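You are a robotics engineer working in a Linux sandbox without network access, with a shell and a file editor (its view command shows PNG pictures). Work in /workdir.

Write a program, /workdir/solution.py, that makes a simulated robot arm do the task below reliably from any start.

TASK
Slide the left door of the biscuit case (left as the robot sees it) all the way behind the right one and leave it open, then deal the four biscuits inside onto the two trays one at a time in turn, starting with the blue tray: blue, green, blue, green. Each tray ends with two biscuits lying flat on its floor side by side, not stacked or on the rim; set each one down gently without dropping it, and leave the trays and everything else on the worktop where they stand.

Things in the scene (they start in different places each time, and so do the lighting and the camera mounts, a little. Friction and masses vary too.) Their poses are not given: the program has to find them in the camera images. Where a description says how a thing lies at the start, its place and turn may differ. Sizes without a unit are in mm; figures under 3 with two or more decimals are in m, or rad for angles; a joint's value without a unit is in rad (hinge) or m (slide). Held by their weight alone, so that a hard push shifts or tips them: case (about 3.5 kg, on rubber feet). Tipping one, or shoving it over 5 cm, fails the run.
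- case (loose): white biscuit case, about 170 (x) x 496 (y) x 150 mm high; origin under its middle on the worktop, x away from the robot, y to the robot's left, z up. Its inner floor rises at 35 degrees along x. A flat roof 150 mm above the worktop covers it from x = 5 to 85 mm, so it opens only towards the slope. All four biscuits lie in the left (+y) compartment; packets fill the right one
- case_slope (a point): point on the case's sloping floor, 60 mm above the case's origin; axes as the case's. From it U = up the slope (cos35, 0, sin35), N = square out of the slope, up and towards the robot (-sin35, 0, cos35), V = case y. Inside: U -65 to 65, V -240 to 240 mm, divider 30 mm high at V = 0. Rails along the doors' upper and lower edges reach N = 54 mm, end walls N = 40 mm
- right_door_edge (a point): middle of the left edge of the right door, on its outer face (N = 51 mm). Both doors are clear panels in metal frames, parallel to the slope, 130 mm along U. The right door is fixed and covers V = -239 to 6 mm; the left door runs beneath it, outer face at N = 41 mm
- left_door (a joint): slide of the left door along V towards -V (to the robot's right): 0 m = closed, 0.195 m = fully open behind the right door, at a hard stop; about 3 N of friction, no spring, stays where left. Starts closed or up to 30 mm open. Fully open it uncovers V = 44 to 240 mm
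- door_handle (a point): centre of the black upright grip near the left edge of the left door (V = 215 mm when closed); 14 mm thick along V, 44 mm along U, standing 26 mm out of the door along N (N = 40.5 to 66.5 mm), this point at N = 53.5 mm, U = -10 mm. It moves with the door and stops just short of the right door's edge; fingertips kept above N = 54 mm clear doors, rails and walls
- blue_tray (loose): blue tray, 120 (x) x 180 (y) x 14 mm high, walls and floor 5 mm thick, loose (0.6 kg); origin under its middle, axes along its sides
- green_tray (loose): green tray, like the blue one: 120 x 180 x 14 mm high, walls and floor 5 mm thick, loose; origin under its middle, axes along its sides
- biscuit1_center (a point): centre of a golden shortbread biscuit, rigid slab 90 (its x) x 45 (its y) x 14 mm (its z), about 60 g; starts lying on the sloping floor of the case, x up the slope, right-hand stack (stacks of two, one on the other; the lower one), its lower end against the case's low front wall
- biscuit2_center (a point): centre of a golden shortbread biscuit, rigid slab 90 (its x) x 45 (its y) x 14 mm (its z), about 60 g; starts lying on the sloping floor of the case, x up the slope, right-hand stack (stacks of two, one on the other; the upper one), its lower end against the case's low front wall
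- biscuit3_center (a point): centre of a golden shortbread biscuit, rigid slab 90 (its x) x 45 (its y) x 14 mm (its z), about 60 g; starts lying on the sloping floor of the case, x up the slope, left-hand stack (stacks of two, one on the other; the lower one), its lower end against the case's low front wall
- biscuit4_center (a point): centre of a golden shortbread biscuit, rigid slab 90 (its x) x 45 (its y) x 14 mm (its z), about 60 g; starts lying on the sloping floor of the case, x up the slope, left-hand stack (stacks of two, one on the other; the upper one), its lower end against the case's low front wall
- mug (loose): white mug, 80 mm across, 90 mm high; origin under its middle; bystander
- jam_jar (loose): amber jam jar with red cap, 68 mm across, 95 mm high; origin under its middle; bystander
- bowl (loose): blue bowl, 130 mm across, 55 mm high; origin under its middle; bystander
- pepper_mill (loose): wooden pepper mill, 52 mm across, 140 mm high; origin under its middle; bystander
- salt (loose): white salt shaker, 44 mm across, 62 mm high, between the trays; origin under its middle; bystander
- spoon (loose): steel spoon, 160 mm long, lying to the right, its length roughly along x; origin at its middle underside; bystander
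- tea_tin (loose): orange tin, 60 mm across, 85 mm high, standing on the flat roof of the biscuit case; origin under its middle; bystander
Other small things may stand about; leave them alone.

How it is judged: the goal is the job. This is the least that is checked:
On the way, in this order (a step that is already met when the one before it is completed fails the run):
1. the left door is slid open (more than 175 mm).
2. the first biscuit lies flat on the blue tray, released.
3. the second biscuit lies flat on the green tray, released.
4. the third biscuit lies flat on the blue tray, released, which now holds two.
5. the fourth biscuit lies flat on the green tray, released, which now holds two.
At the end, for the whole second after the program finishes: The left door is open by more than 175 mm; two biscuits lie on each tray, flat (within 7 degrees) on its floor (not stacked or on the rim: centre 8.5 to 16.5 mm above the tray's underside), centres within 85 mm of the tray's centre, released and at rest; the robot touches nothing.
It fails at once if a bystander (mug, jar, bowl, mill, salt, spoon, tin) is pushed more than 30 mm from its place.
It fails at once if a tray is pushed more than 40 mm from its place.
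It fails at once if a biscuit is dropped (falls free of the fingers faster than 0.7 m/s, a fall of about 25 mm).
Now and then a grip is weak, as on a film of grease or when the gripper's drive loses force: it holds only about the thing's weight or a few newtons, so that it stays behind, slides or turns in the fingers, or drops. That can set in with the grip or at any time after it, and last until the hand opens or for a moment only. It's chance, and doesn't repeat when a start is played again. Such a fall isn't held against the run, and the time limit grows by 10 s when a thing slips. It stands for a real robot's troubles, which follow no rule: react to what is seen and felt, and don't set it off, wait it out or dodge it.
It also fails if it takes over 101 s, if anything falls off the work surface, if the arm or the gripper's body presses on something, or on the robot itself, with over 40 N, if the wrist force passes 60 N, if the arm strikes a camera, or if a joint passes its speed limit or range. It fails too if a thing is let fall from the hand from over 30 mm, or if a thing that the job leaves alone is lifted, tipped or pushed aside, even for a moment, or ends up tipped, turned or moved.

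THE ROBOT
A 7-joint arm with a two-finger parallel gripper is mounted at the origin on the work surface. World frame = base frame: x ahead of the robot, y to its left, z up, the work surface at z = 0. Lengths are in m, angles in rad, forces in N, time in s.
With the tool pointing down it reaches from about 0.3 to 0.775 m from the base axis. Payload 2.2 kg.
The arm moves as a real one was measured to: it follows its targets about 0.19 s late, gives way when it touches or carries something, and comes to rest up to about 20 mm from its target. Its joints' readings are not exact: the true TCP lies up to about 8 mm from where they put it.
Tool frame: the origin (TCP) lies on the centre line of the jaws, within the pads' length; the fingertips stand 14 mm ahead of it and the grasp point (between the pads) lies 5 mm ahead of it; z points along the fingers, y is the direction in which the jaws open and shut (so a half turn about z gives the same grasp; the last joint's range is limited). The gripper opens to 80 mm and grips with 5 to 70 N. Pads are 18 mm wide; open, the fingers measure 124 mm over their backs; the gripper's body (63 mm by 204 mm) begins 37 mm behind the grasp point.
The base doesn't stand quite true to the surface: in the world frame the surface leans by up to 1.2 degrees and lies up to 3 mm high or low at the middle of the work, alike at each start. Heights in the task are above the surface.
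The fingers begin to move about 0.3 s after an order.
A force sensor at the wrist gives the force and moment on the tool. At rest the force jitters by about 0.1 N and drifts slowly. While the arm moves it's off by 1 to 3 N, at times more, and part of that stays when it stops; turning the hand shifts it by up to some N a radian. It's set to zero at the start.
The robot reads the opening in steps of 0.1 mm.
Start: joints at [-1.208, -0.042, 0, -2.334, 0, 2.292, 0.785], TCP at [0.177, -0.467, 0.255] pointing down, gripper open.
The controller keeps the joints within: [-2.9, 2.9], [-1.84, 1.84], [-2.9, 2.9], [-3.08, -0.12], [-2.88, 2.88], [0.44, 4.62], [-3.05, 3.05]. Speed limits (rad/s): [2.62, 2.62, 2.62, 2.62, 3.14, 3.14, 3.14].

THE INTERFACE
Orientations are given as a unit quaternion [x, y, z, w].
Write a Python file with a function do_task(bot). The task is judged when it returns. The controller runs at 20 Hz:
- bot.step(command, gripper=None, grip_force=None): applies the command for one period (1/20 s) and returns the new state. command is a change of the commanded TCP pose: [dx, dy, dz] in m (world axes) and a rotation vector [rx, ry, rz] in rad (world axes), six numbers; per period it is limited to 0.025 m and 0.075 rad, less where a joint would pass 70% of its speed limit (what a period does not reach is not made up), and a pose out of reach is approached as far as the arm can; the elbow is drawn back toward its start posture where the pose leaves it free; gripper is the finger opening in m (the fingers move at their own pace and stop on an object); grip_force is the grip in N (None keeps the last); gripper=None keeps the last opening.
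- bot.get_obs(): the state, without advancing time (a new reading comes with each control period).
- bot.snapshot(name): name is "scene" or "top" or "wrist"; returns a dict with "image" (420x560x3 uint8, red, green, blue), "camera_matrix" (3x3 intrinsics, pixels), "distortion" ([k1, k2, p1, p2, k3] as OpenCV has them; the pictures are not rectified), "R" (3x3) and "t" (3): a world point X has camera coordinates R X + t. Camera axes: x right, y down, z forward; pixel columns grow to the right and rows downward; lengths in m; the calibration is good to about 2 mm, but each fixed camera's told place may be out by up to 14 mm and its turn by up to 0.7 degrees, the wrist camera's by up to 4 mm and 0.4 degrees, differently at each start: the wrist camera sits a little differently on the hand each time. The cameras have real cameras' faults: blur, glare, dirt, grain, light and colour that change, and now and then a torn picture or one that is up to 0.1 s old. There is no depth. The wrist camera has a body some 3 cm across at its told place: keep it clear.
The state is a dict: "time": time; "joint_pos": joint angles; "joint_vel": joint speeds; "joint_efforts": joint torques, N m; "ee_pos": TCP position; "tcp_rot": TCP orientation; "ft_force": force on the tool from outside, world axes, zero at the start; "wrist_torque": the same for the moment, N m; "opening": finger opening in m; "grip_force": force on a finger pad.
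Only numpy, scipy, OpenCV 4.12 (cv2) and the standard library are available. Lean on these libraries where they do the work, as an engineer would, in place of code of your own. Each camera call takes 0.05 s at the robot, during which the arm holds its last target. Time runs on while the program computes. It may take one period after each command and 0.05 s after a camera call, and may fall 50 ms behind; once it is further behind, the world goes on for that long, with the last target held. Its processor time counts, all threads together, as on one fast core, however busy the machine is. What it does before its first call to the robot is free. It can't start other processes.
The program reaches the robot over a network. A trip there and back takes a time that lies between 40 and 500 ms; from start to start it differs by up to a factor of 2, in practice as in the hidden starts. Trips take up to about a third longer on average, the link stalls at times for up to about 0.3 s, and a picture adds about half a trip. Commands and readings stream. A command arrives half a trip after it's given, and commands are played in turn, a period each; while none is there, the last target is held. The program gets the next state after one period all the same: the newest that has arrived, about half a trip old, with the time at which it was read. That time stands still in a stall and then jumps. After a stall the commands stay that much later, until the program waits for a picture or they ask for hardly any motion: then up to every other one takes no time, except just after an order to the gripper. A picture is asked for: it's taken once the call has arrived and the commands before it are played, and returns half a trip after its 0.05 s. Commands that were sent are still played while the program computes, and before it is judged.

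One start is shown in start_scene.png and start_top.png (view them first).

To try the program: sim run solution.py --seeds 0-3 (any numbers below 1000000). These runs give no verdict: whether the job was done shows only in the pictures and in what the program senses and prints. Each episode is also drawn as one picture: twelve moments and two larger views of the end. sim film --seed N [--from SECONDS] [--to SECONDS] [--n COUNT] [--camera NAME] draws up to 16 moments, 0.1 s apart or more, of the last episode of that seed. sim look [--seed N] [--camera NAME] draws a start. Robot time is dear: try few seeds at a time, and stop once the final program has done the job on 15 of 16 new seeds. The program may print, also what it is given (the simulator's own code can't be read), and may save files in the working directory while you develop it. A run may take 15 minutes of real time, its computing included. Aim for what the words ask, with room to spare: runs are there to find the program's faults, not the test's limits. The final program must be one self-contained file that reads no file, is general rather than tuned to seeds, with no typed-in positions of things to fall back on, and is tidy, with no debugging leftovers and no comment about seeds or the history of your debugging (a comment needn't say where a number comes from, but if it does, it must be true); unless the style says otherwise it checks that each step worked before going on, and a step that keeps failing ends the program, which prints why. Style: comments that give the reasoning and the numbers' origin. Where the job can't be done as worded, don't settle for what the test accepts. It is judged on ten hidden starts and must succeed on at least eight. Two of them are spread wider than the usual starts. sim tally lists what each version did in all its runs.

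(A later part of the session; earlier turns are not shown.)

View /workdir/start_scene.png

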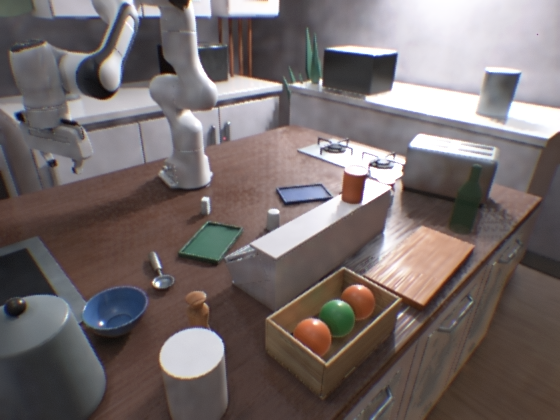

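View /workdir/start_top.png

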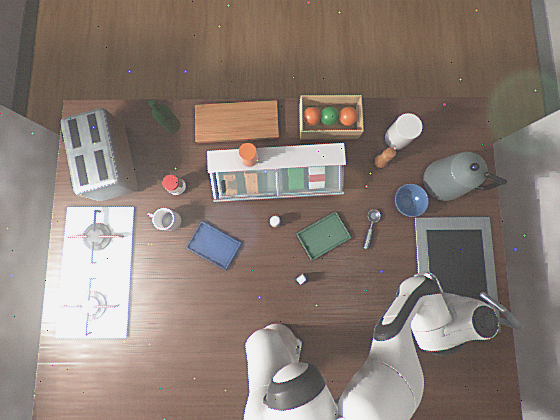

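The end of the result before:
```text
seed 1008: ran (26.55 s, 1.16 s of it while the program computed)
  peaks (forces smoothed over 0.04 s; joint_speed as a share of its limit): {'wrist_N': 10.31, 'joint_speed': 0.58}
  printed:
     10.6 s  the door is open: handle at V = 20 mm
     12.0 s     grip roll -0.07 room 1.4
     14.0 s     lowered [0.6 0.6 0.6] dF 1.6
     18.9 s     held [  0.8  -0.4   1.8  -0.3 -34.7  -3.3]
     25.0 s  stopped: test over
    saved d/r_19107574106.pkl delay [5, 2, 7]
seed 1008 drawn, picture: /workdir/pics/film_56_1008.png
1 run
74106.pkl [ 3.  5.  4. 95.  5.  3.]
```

```bash
cd /workdir && awk 'length>120{print FILENAME": "FNR}' solution.py; md5sum solution.py; sim run solution.py --seeds 2001-2004 && sim run solution.py --seeds 2005-2008
```

```text
9474d3d9c562fbafdda15e6bf0edff1f  solution.py
seed 2001: ran (70.83 s, 1.98 s of it while the program computed)
  peaks (forces smoothed over 0.04 s; joint_speed as a share of its limit): {'wrist_N': 11.72, 'joint_speed': 0.61}
  printed:
     10.3 s  the door is open: handle at V = 20 mm
     23.7 s  biscuit 1 lies on the blue tray at (-1, 38) mm, its top 19 mm up
     37.5 s  biscuit 2 lies on the green tray at (2, 34) mm, its top 19 mm up
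     50.5 s  biscuit 3 lies on the blue tray at (3, -35) mm, its top 19 mm up
     69.3 s  biscuit 4 lies on the green tray at (1, -36) mm, its top 19 mm up
seed 2002: ran (74.99 s, 1.92 s of it while the program computed)
  peaks (forces smoothed over 0.04 s; joint_speed as a share of its limit): {'wrist_N': 10.7, 'joint_speed': 0.54}
  printed:
     10.8 s  the door is open: handle at V = 20 mm
     23.8 s  biscuit 1 lies on the blue tray at (0, -29) mm, its top 19 mm up
     38.5 s  biscuit 2 lies on the green tray at (-3, 31) mm, its top 19 mm up
     52.9 s  biscuit 3 lies on the blue tray at (-1, 39) mm, its top 19 mm up
     73.5 s  biscuit 4 lies on the green tray at (-2, -35) mm, its top 19 mm up
seed 2003: ran (79.48 s, 2.04 s of it while the program computed)
  peaks (forces smoothed over 0.04 s; joint_speed as a share of its limit): {'wrist_N': 10.62, 'joint_speed': 0.5}
  printed:
     11.1 s  the door is open: handle at V = 21 mm
     27.2 s  biscuit 1 lies on the blue tray at (1, 36) mm, its top 19 mm up
     41.2 s  biscuit 2 lies on the green tray at (0, 40) mm, its top 19 mm up
     56.2 s  biscuit 3 lies on the blue tray at (3, -34) mm, its top 19 mm up
     78.0 s  biscuit 4 lies on the green tray at (1, -32) mm, its top 19 mm up
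seed 2004: ran (69.56 s, 2.15 s of it while the program computed)
  peaks (forces smoothed over 0.04 s; joint_speed as a share of its limit): {'wrist_N': 13.81, 'joint_speed': 0.67}
  printed:
     10.1 s  the door is open: handle at V = 23 mm
     21.7 s  biscuit 1 lies on the blue tray at (1, 33) mm, its top 19 mm up
     35.7 s  biscuit 2 lies on the green tray at (1, 34) mm, its top 19 mm up
     48.4 s  biscuit 3 lies on the blue tray at (1, -36) mm, its top 19 mm up
     68.0 s  biscuit 4 lies on the green tray at (5, -37) mm, its top 19 mm up
seed 2001 drawn, picture: /workdir/pics/film_60_2001.png
seed 2002 drawn, picture: /workdir/pics/film_60_2002.png
seed 2003 drawn, picture: /workdir/pics/film_60_2003.png
seed 2004 drawn, picture: /workdir/pics/film_60_2004.png
4 run
seed 2005: ran (70.68 s, 1.94 s of it while the program computed)
  peaks (forces smoothed over 0.04 s; joint_speed as a share of its limit): {'wrist_N': 13.01, 'joint_speed': 0.52}
  printed:
     10.7 s  the door is open: handle at V = 21 mm
     23.6 s  biscuit 1 lies on the blue tray at (2, 32) mm, its top 19 mm up
     36.9 s  biscuit 2 lies on the green tray at (3, 33) mm, its top 19 mm up
     49.8 s  biscuit 3 lies on the blue tray at (1, -37) mm, its top 19 mm up
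     69.2 s  biscuit 4 lies on the green tray at (5, -37) mm, its top 19 mm up
seed 2006: ran (84.32 s, 2.31 s of it while the program computed)
  peaks (forces smoothed over 0.04 s; joint_speed as a share of its limit): {'wrist_N': 12.07, 'joint_speed': 0.53}
  printed:
     11.5 s  the door is open: handle at V = 19 mm
     27.9 s  biscuit 1 lies on the blue tray at (0, 36) mm, its top 19 mm up
     41.5 s  biscuit 2 lies on the green tray at (2, 33) mm, its top 19 mm up
     46.3 s  the hand landed on something
     62.5 s  biscuit 3 lies on the blue tray at (0, -35) mm, its top 19 mm up
     82.7 s  biscuit 4 lies on the green tray at (3, -36) mm, its top 19 mm up
seed 2007: ran (78.03 s, 2.36 s of it while the program computed)
  peaks (forces smoothed over 0.04 s; joint_speed as a share of its limit): {'wrist_N': 14.49, 'joint_speed': 0.52}
  printed:
     10.3 s  the door is open: handle at V = 21 mm
     22.1 s  biscuit 1 lies on the blue tray at (1, 33) mm, its top 19 mm up
     35.6 s  biscuit 2 lies on the green tray at (3, 36) mm, its top 19 mm up
     49.0 s  biscuit 3 lies on the blue tray at (2, -36) mm, its top 19 mm up
     61.1 s  the biscuit slipped from the fingers
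     76.5 s  biscuit 4 lies on the green tray at (5, -34) mm, its top 18 mm up
seed 2008: ran (72.18 s, 2.12 s of it while the program computed)
  peaks (forces smoothed over 0.04 s; joint_speed as a share of its limit): {'wrist_N': 10.09, 'joint_speed': 0.54}
  printed:
     10.5 s  the door is open: handle at V = 20 mm
     24.2 s  biscuit 1 lies on the blue tray at (-1, 30) mm, its top 19 mm up
     37.8 s  biscuit 2 lies on the green tray at (1, 38) mm, its top 19 mm up
     51.0 s  biscuit 3 lies on the blue tray at (0, -37) mm, its top 19 mm up
     70.7 s  biscuit 4 lies on the green tray at (2, -33) mm, its top 20 mm up
seed 2005 drawn, picture: /workdir/pics/film_64_2005.png
seed 2006 drawn, picture: /workdir/pics/film_64_2006.png
seed 2007 drawn, picture: /workdir/pics/film_64_2007.png
seed 2008 drawn, picture: /workdir/pics/film_64_2008.png
4 run
```

```bash
cd /workdir && sim run solution.py --seeds 2009-2012 && sim run solution.py --seeds 2013-2016; sim tally | tail -2; sim film --seed 2006 --from 43.5 --to 47 --n 8 --camera wrist
```

```text
seed 2009: ran (69.11 s, 1.92 s of it while the program computed)
  peaks (forces smoothed over 0.04 s; joint_speed as a share of its limit): {'wrist_N': 10.33, 'joint_speed': 0.5}
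  printed:
     10.8 s  the door is open: handle at V = 20 mm
     23.1 s  biscuit 1 lies on the blue tray at (3, 36) mm, its top 19 mm up
     35.8 s  biscuit 2 lies on the green tray at (-1, 32) mm, its top 19 mm up
     48.6 s  biscuit 3 lies on the blue tray at (3, -34) mm, its top 19 mm up
     67.6 s  biscuit 4 lies on the green tray at (1, -37) mm, its top 19 mm up
seed 2010: ran (76.96 s, 1.97 s of it while the program computed)
  peaks (forces smoothed over 0.04 s; joint_speed as a share of its limit): {'wrist_N': 16.25, 'joint_speed': 0.68}
  printed:
     11.4 s  the door is open: handle at V = 18 mm
     24.2 s  biscuit 1 lies on the blue tray at (3, 37) mm, its top 19 mm up
     38.6 s  biscuit 2 lies on the green tray at (4, 39) mm, its top 19 mm up
     52.8 s  biscuit 3 lies on the blue tray at (3, -36) mm, its top 19 mm up
     75.4 s  biscuit 4 lies on the green tray at (4, -38) mm, its top 19 mm up
seed 2011: ran (72.82 s, 2.12 s of it while the program computed)
  peaks (forces smoothed over 0.04 s; joint_speed as a share of its limit): {'wrist_N': 14.19, 'joint_speed': 0.63}
  printed:
      9.8 s  the door is open: handle at V = 21 mm
     21.2 s  biscuit 1 lies on the blue tray at (-2, 39) mm, its top 19 mm up
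     39.6 s  biscuit 2 lies on the green tray at (-2, 29) mm, its top 19 mm up
     53.0 s  biscuit 3 lies on the blue tray at (-0, -33) mm, its top 19 mm up
     71.3 s  biscuit 4 lies on the green tray at (-1, -38) mm, its top 19 mm up
seed 2012: ran (68.59 s, 1.97 s of it while the program computed)
  peaks (forces smoothed over 0.04 s; joint_speed as a share of its limit): {'wrist_N': 10.5, 'joint_speed': 0.51}
  printed:
     11.2 s  the door is open: handle at V = 21 mm
     22.9 s  biscuit 1 lies on the blue tray at (3, 35) mm, its top 19 mm up
     35.0 s  biscuit 2 lies on the green tray at (-1, 33) mm, its top 19 mm up
     47.8 s  biscuit 3 lies on the blue tray at (2, -35) mm, its top 19 mm up
     67.1 s  biscuit 4 lies on the green tray at (2, -37) mm, its top 19 mm up
seed 2009 drawn, picture: /workdir/pics/film_68_2009.png
seed 2010 drawn, picture: /workdir/pics/film_68_2010.png
seed 2011 drawn, picture: /workdir/pics/film_68_2011.png
seed 2012 drawn, picture: /workdir/pics/film_68_2012.png
4 run
seed 2013: ran (76.83 s, 2.22 s of it while the program computed)
  peaks (forces smoothed over 0.04 s; joint_speed as a share of its limit): {'wrist_N': 13.99, 'joint_speed': 0.54}
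  printed:
     10.7 s  the door is open: handle at V = 21 mm
     22.5 s  biscuit 1 lies on the blue tray at (1, 31) mm, its top 19 mm up
     39.9 s  biscuit 2 lies on the green tray at (-2, -36) mm, its top 19 mm up
     53.9 s  biscuit 3 lies on the blue tray at (4, -39) mm, its top 19 mm up
     75.3 s  biscuit 4 lies on the green tray at (-2, 35) mm, its top 19 mm up
seed 2014: ran (77.28 s, 2.39 s of it while the program computed)
  peaks (forces smoothed over 0.04 s; joint_speed as a share of its limit): {'wrist_N': 13.93, 'joint_speed': 0.48}
  printed:
     10.6 s  the door is open: handle at V = 20 mm
     14.9 s  the biscuit slipped from the fingers
     28.9 s  biscuit 1 lies on the blue tray at (0, 40) mm, its top 18 mm up
     43.1 s  biscuit 2 lies on the green tray at (0, 30) mm, its top 19 mm up
     56.4 s  biscuit 3 lies on the blue tray at (1, -34) mm, its top 19 mm up
     75.7 s  biscuit 4 lies on the green tray at (0, -37) mm, its top 19 mm up
seed 2015: ran (79.71 s, 2.18 s of it while the program computed)
  peaks (forces smoothed over 0.04 s; joint_speed as a share of its limit): {'wrist_N': 11.44, 'joint_speed': 0.55}
  printed:
     10.9 s  the door is open: handle at V = 19 mm
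     15.9 s  the biscuit slipped from the fingers
     30.7 s  biscuit 1 lies on the blue tray at (1, 30) mm, its top 19 mm up
     44.8 s  biscuit 2 lies on the green tray at (3, 36) mm, its top 19 mm up
     58.0 s  biscuit 3 lies on the blue tray at (-1, -36) mm, its top 19 mm up
     78.2 s  biscuit 4 lies on the green tray at (6, -34) mm, its top 19 mm up
seed 2016: ran (85.34 s, 2.05 s of it while the program computed)
  peaks (forces smoothed over 0.04 s; joint_speed as a share of its limit): {'wrist_N': 12.17, 'joint_speed': 0.5}
  printed:
     11.4 s  the door is open: handle at V = 22 mm
     29.4 s  biscuit 1 lies on the blue tray at (1, -37) mm, its top 19 mm up
     48.3 s  biscuit 2 lies on the green tray at (2, 31) mm, its top 19 mm up
     62.7 s  biscuit 3 lies on the blue tray at (-0, 35) mm, its top 19 mm up
     83.8 s  biscuit 4 lies on the green tray at (1, -38) mm, its top 19 mm up
seed 2013 drawn, picture: /workdir/pics/film_72_2013.png
seed 2014 drawn, picture: /workdir/pics/film_72_2014.png
seed 2015 drawn, picture: /workdir/pics/film_72_2015.png
seed 2016 drawn, picture: /workdir/pics/film_72_2016.png
4 run
version 18, short.py: 1 runs, on seeds 1008; peak wrist force 10 N, highest fall 0 mm, largest shift of a thing to be left alone 0 mm
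version 19, solution.py as it stands: 16 runs, on seeds 2001-2016; peak wrist force 16 N, highest fall 0 mm, largest shift of a thing to be left alone 2 mm
picture: /workdir/pics/part_0_2006.png
```

```bash
cd /workdir && python3 - <<'E'
import cv2,glob,numpy as np
T=[]
for s in range(2001,2017):
    im=cv2.imread(glob.glob(f'pics/film_*_{s}.png')[0])
    w=cv2.resize(im[675:,:600],(240,180)); sc=cv2.resize(im[450:675,900:],(240,180)); t=cv2.resize(im[800:1040,720:1080],(540,360))
    o=np.hstack([np.vstack([w,sc]),t]); cv2.putText(o,str(s),(250,22),0,.7,(0,255,255),2); T.append(o)
for k in (0,1): cv2.imwrite(f'end{k}.png',np.vstack([np.hstack(T[8*k+j:8*k+j+2]) for j in range(0,8,2)]))
E
md5sum solution.py
```

View /workdir/end0.png

View /workdir/end1.png

View /workdir/pics/part_0_2006.png

```text
9474d3d9c562fbafdda15e6bf0edff1f  solution.py
```

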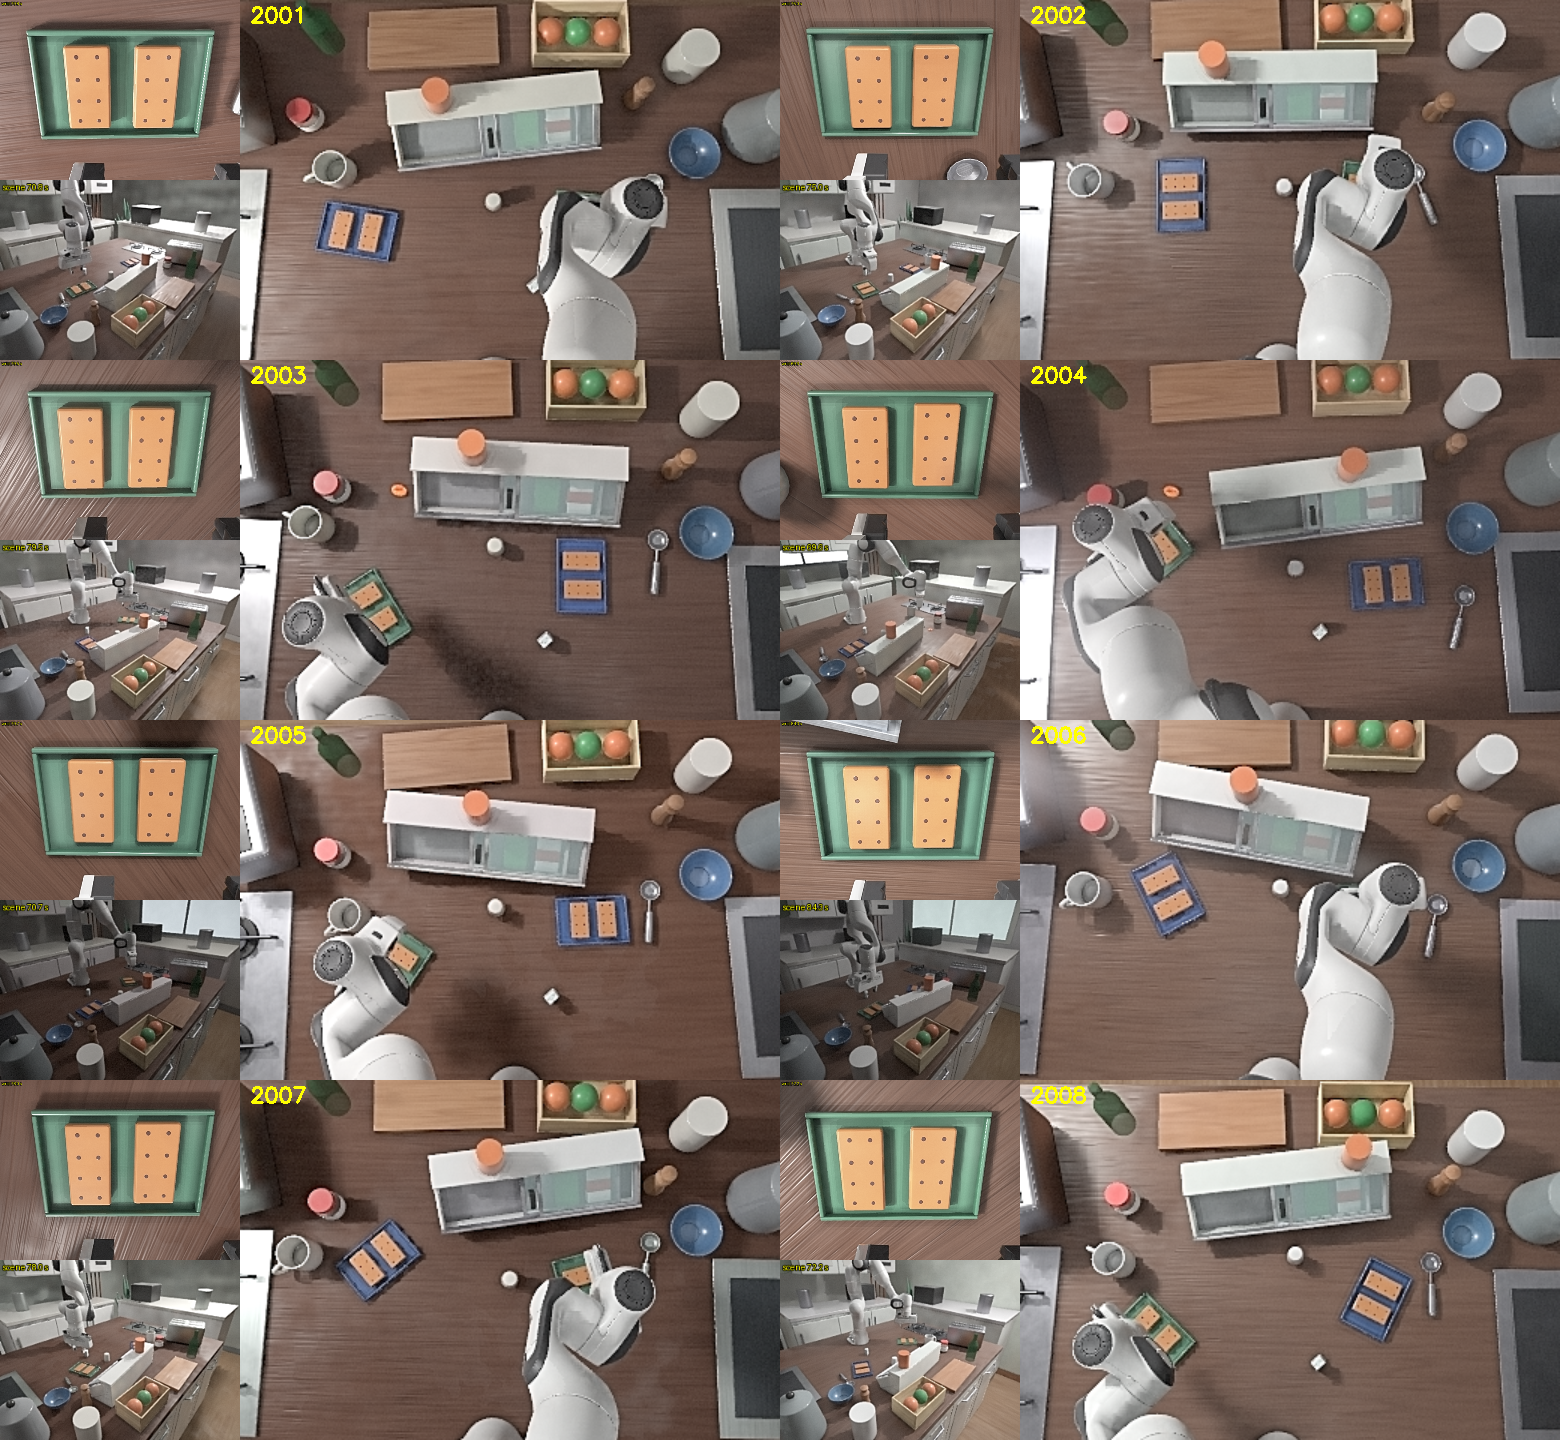

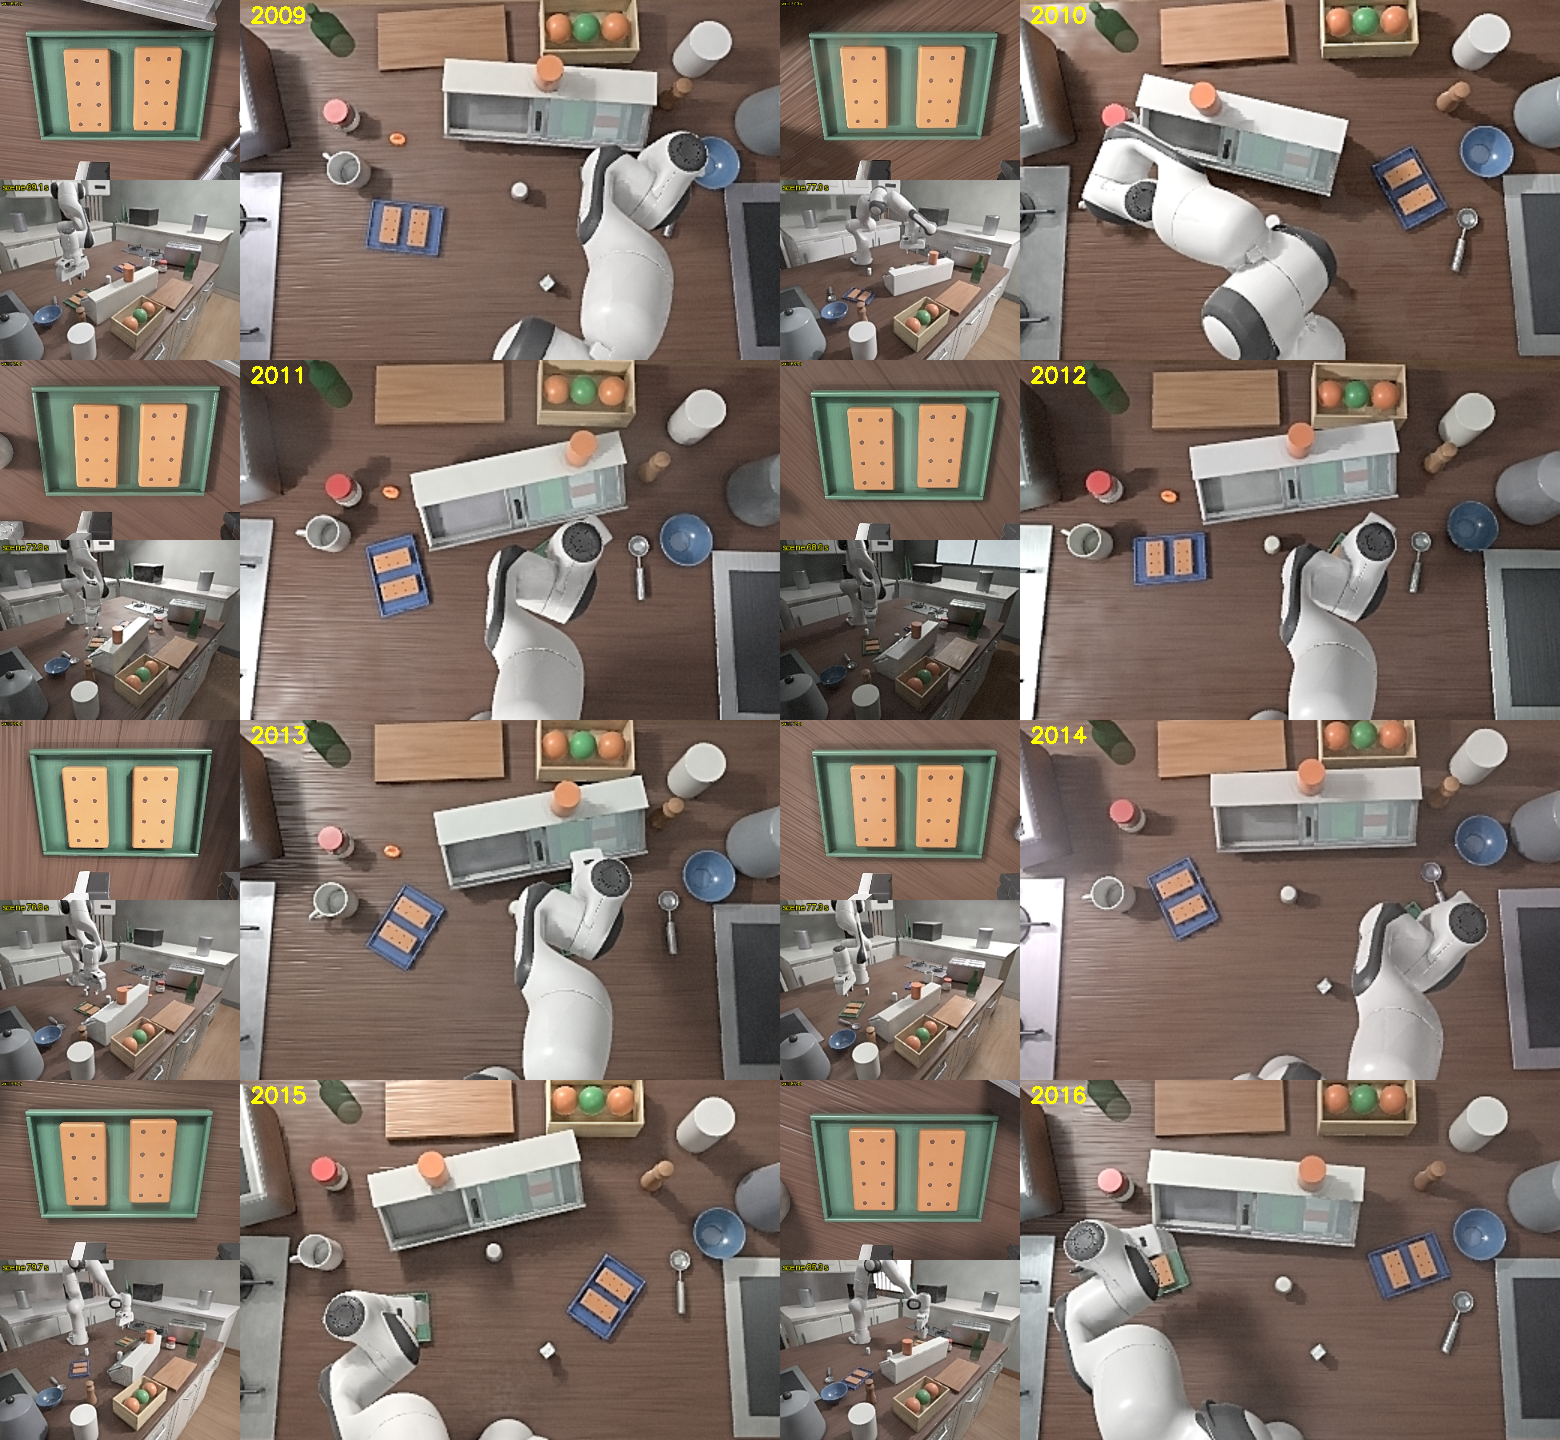

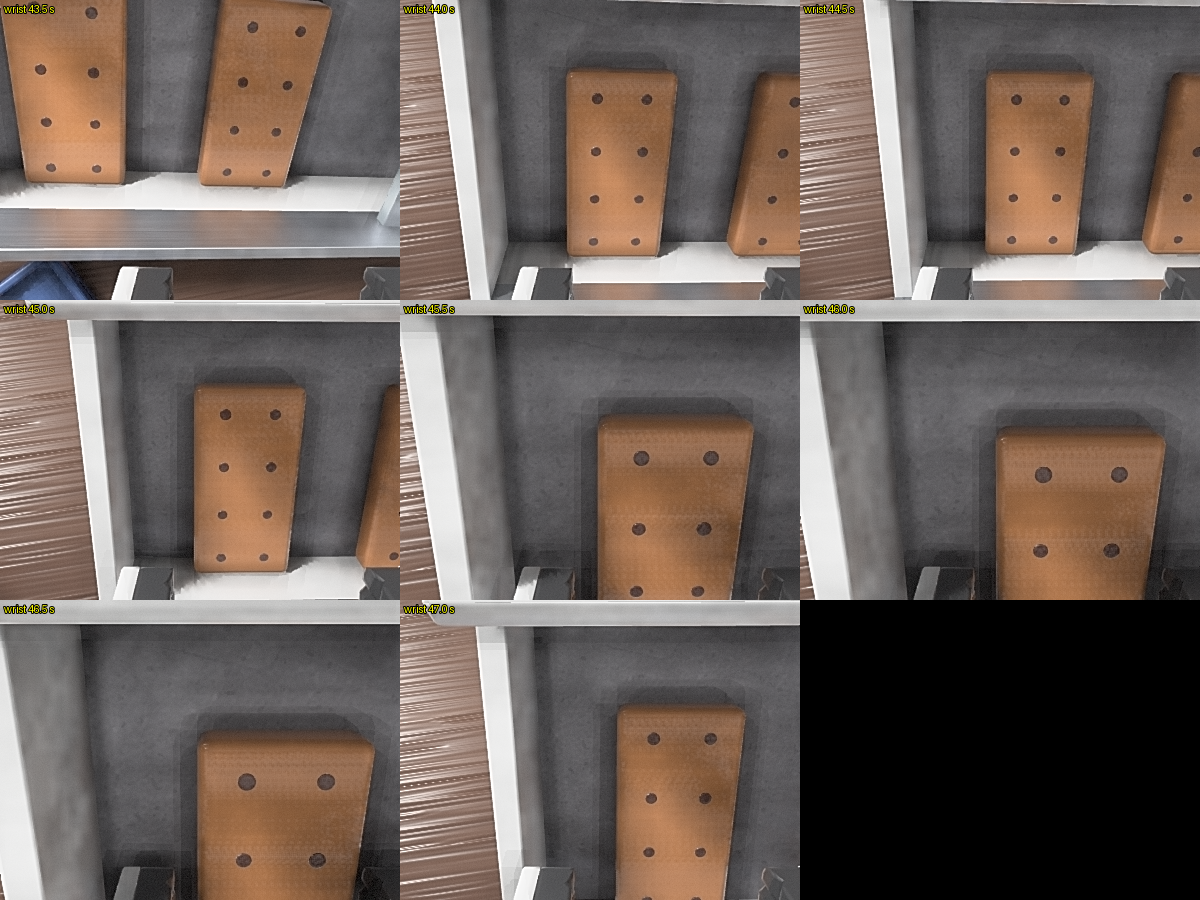

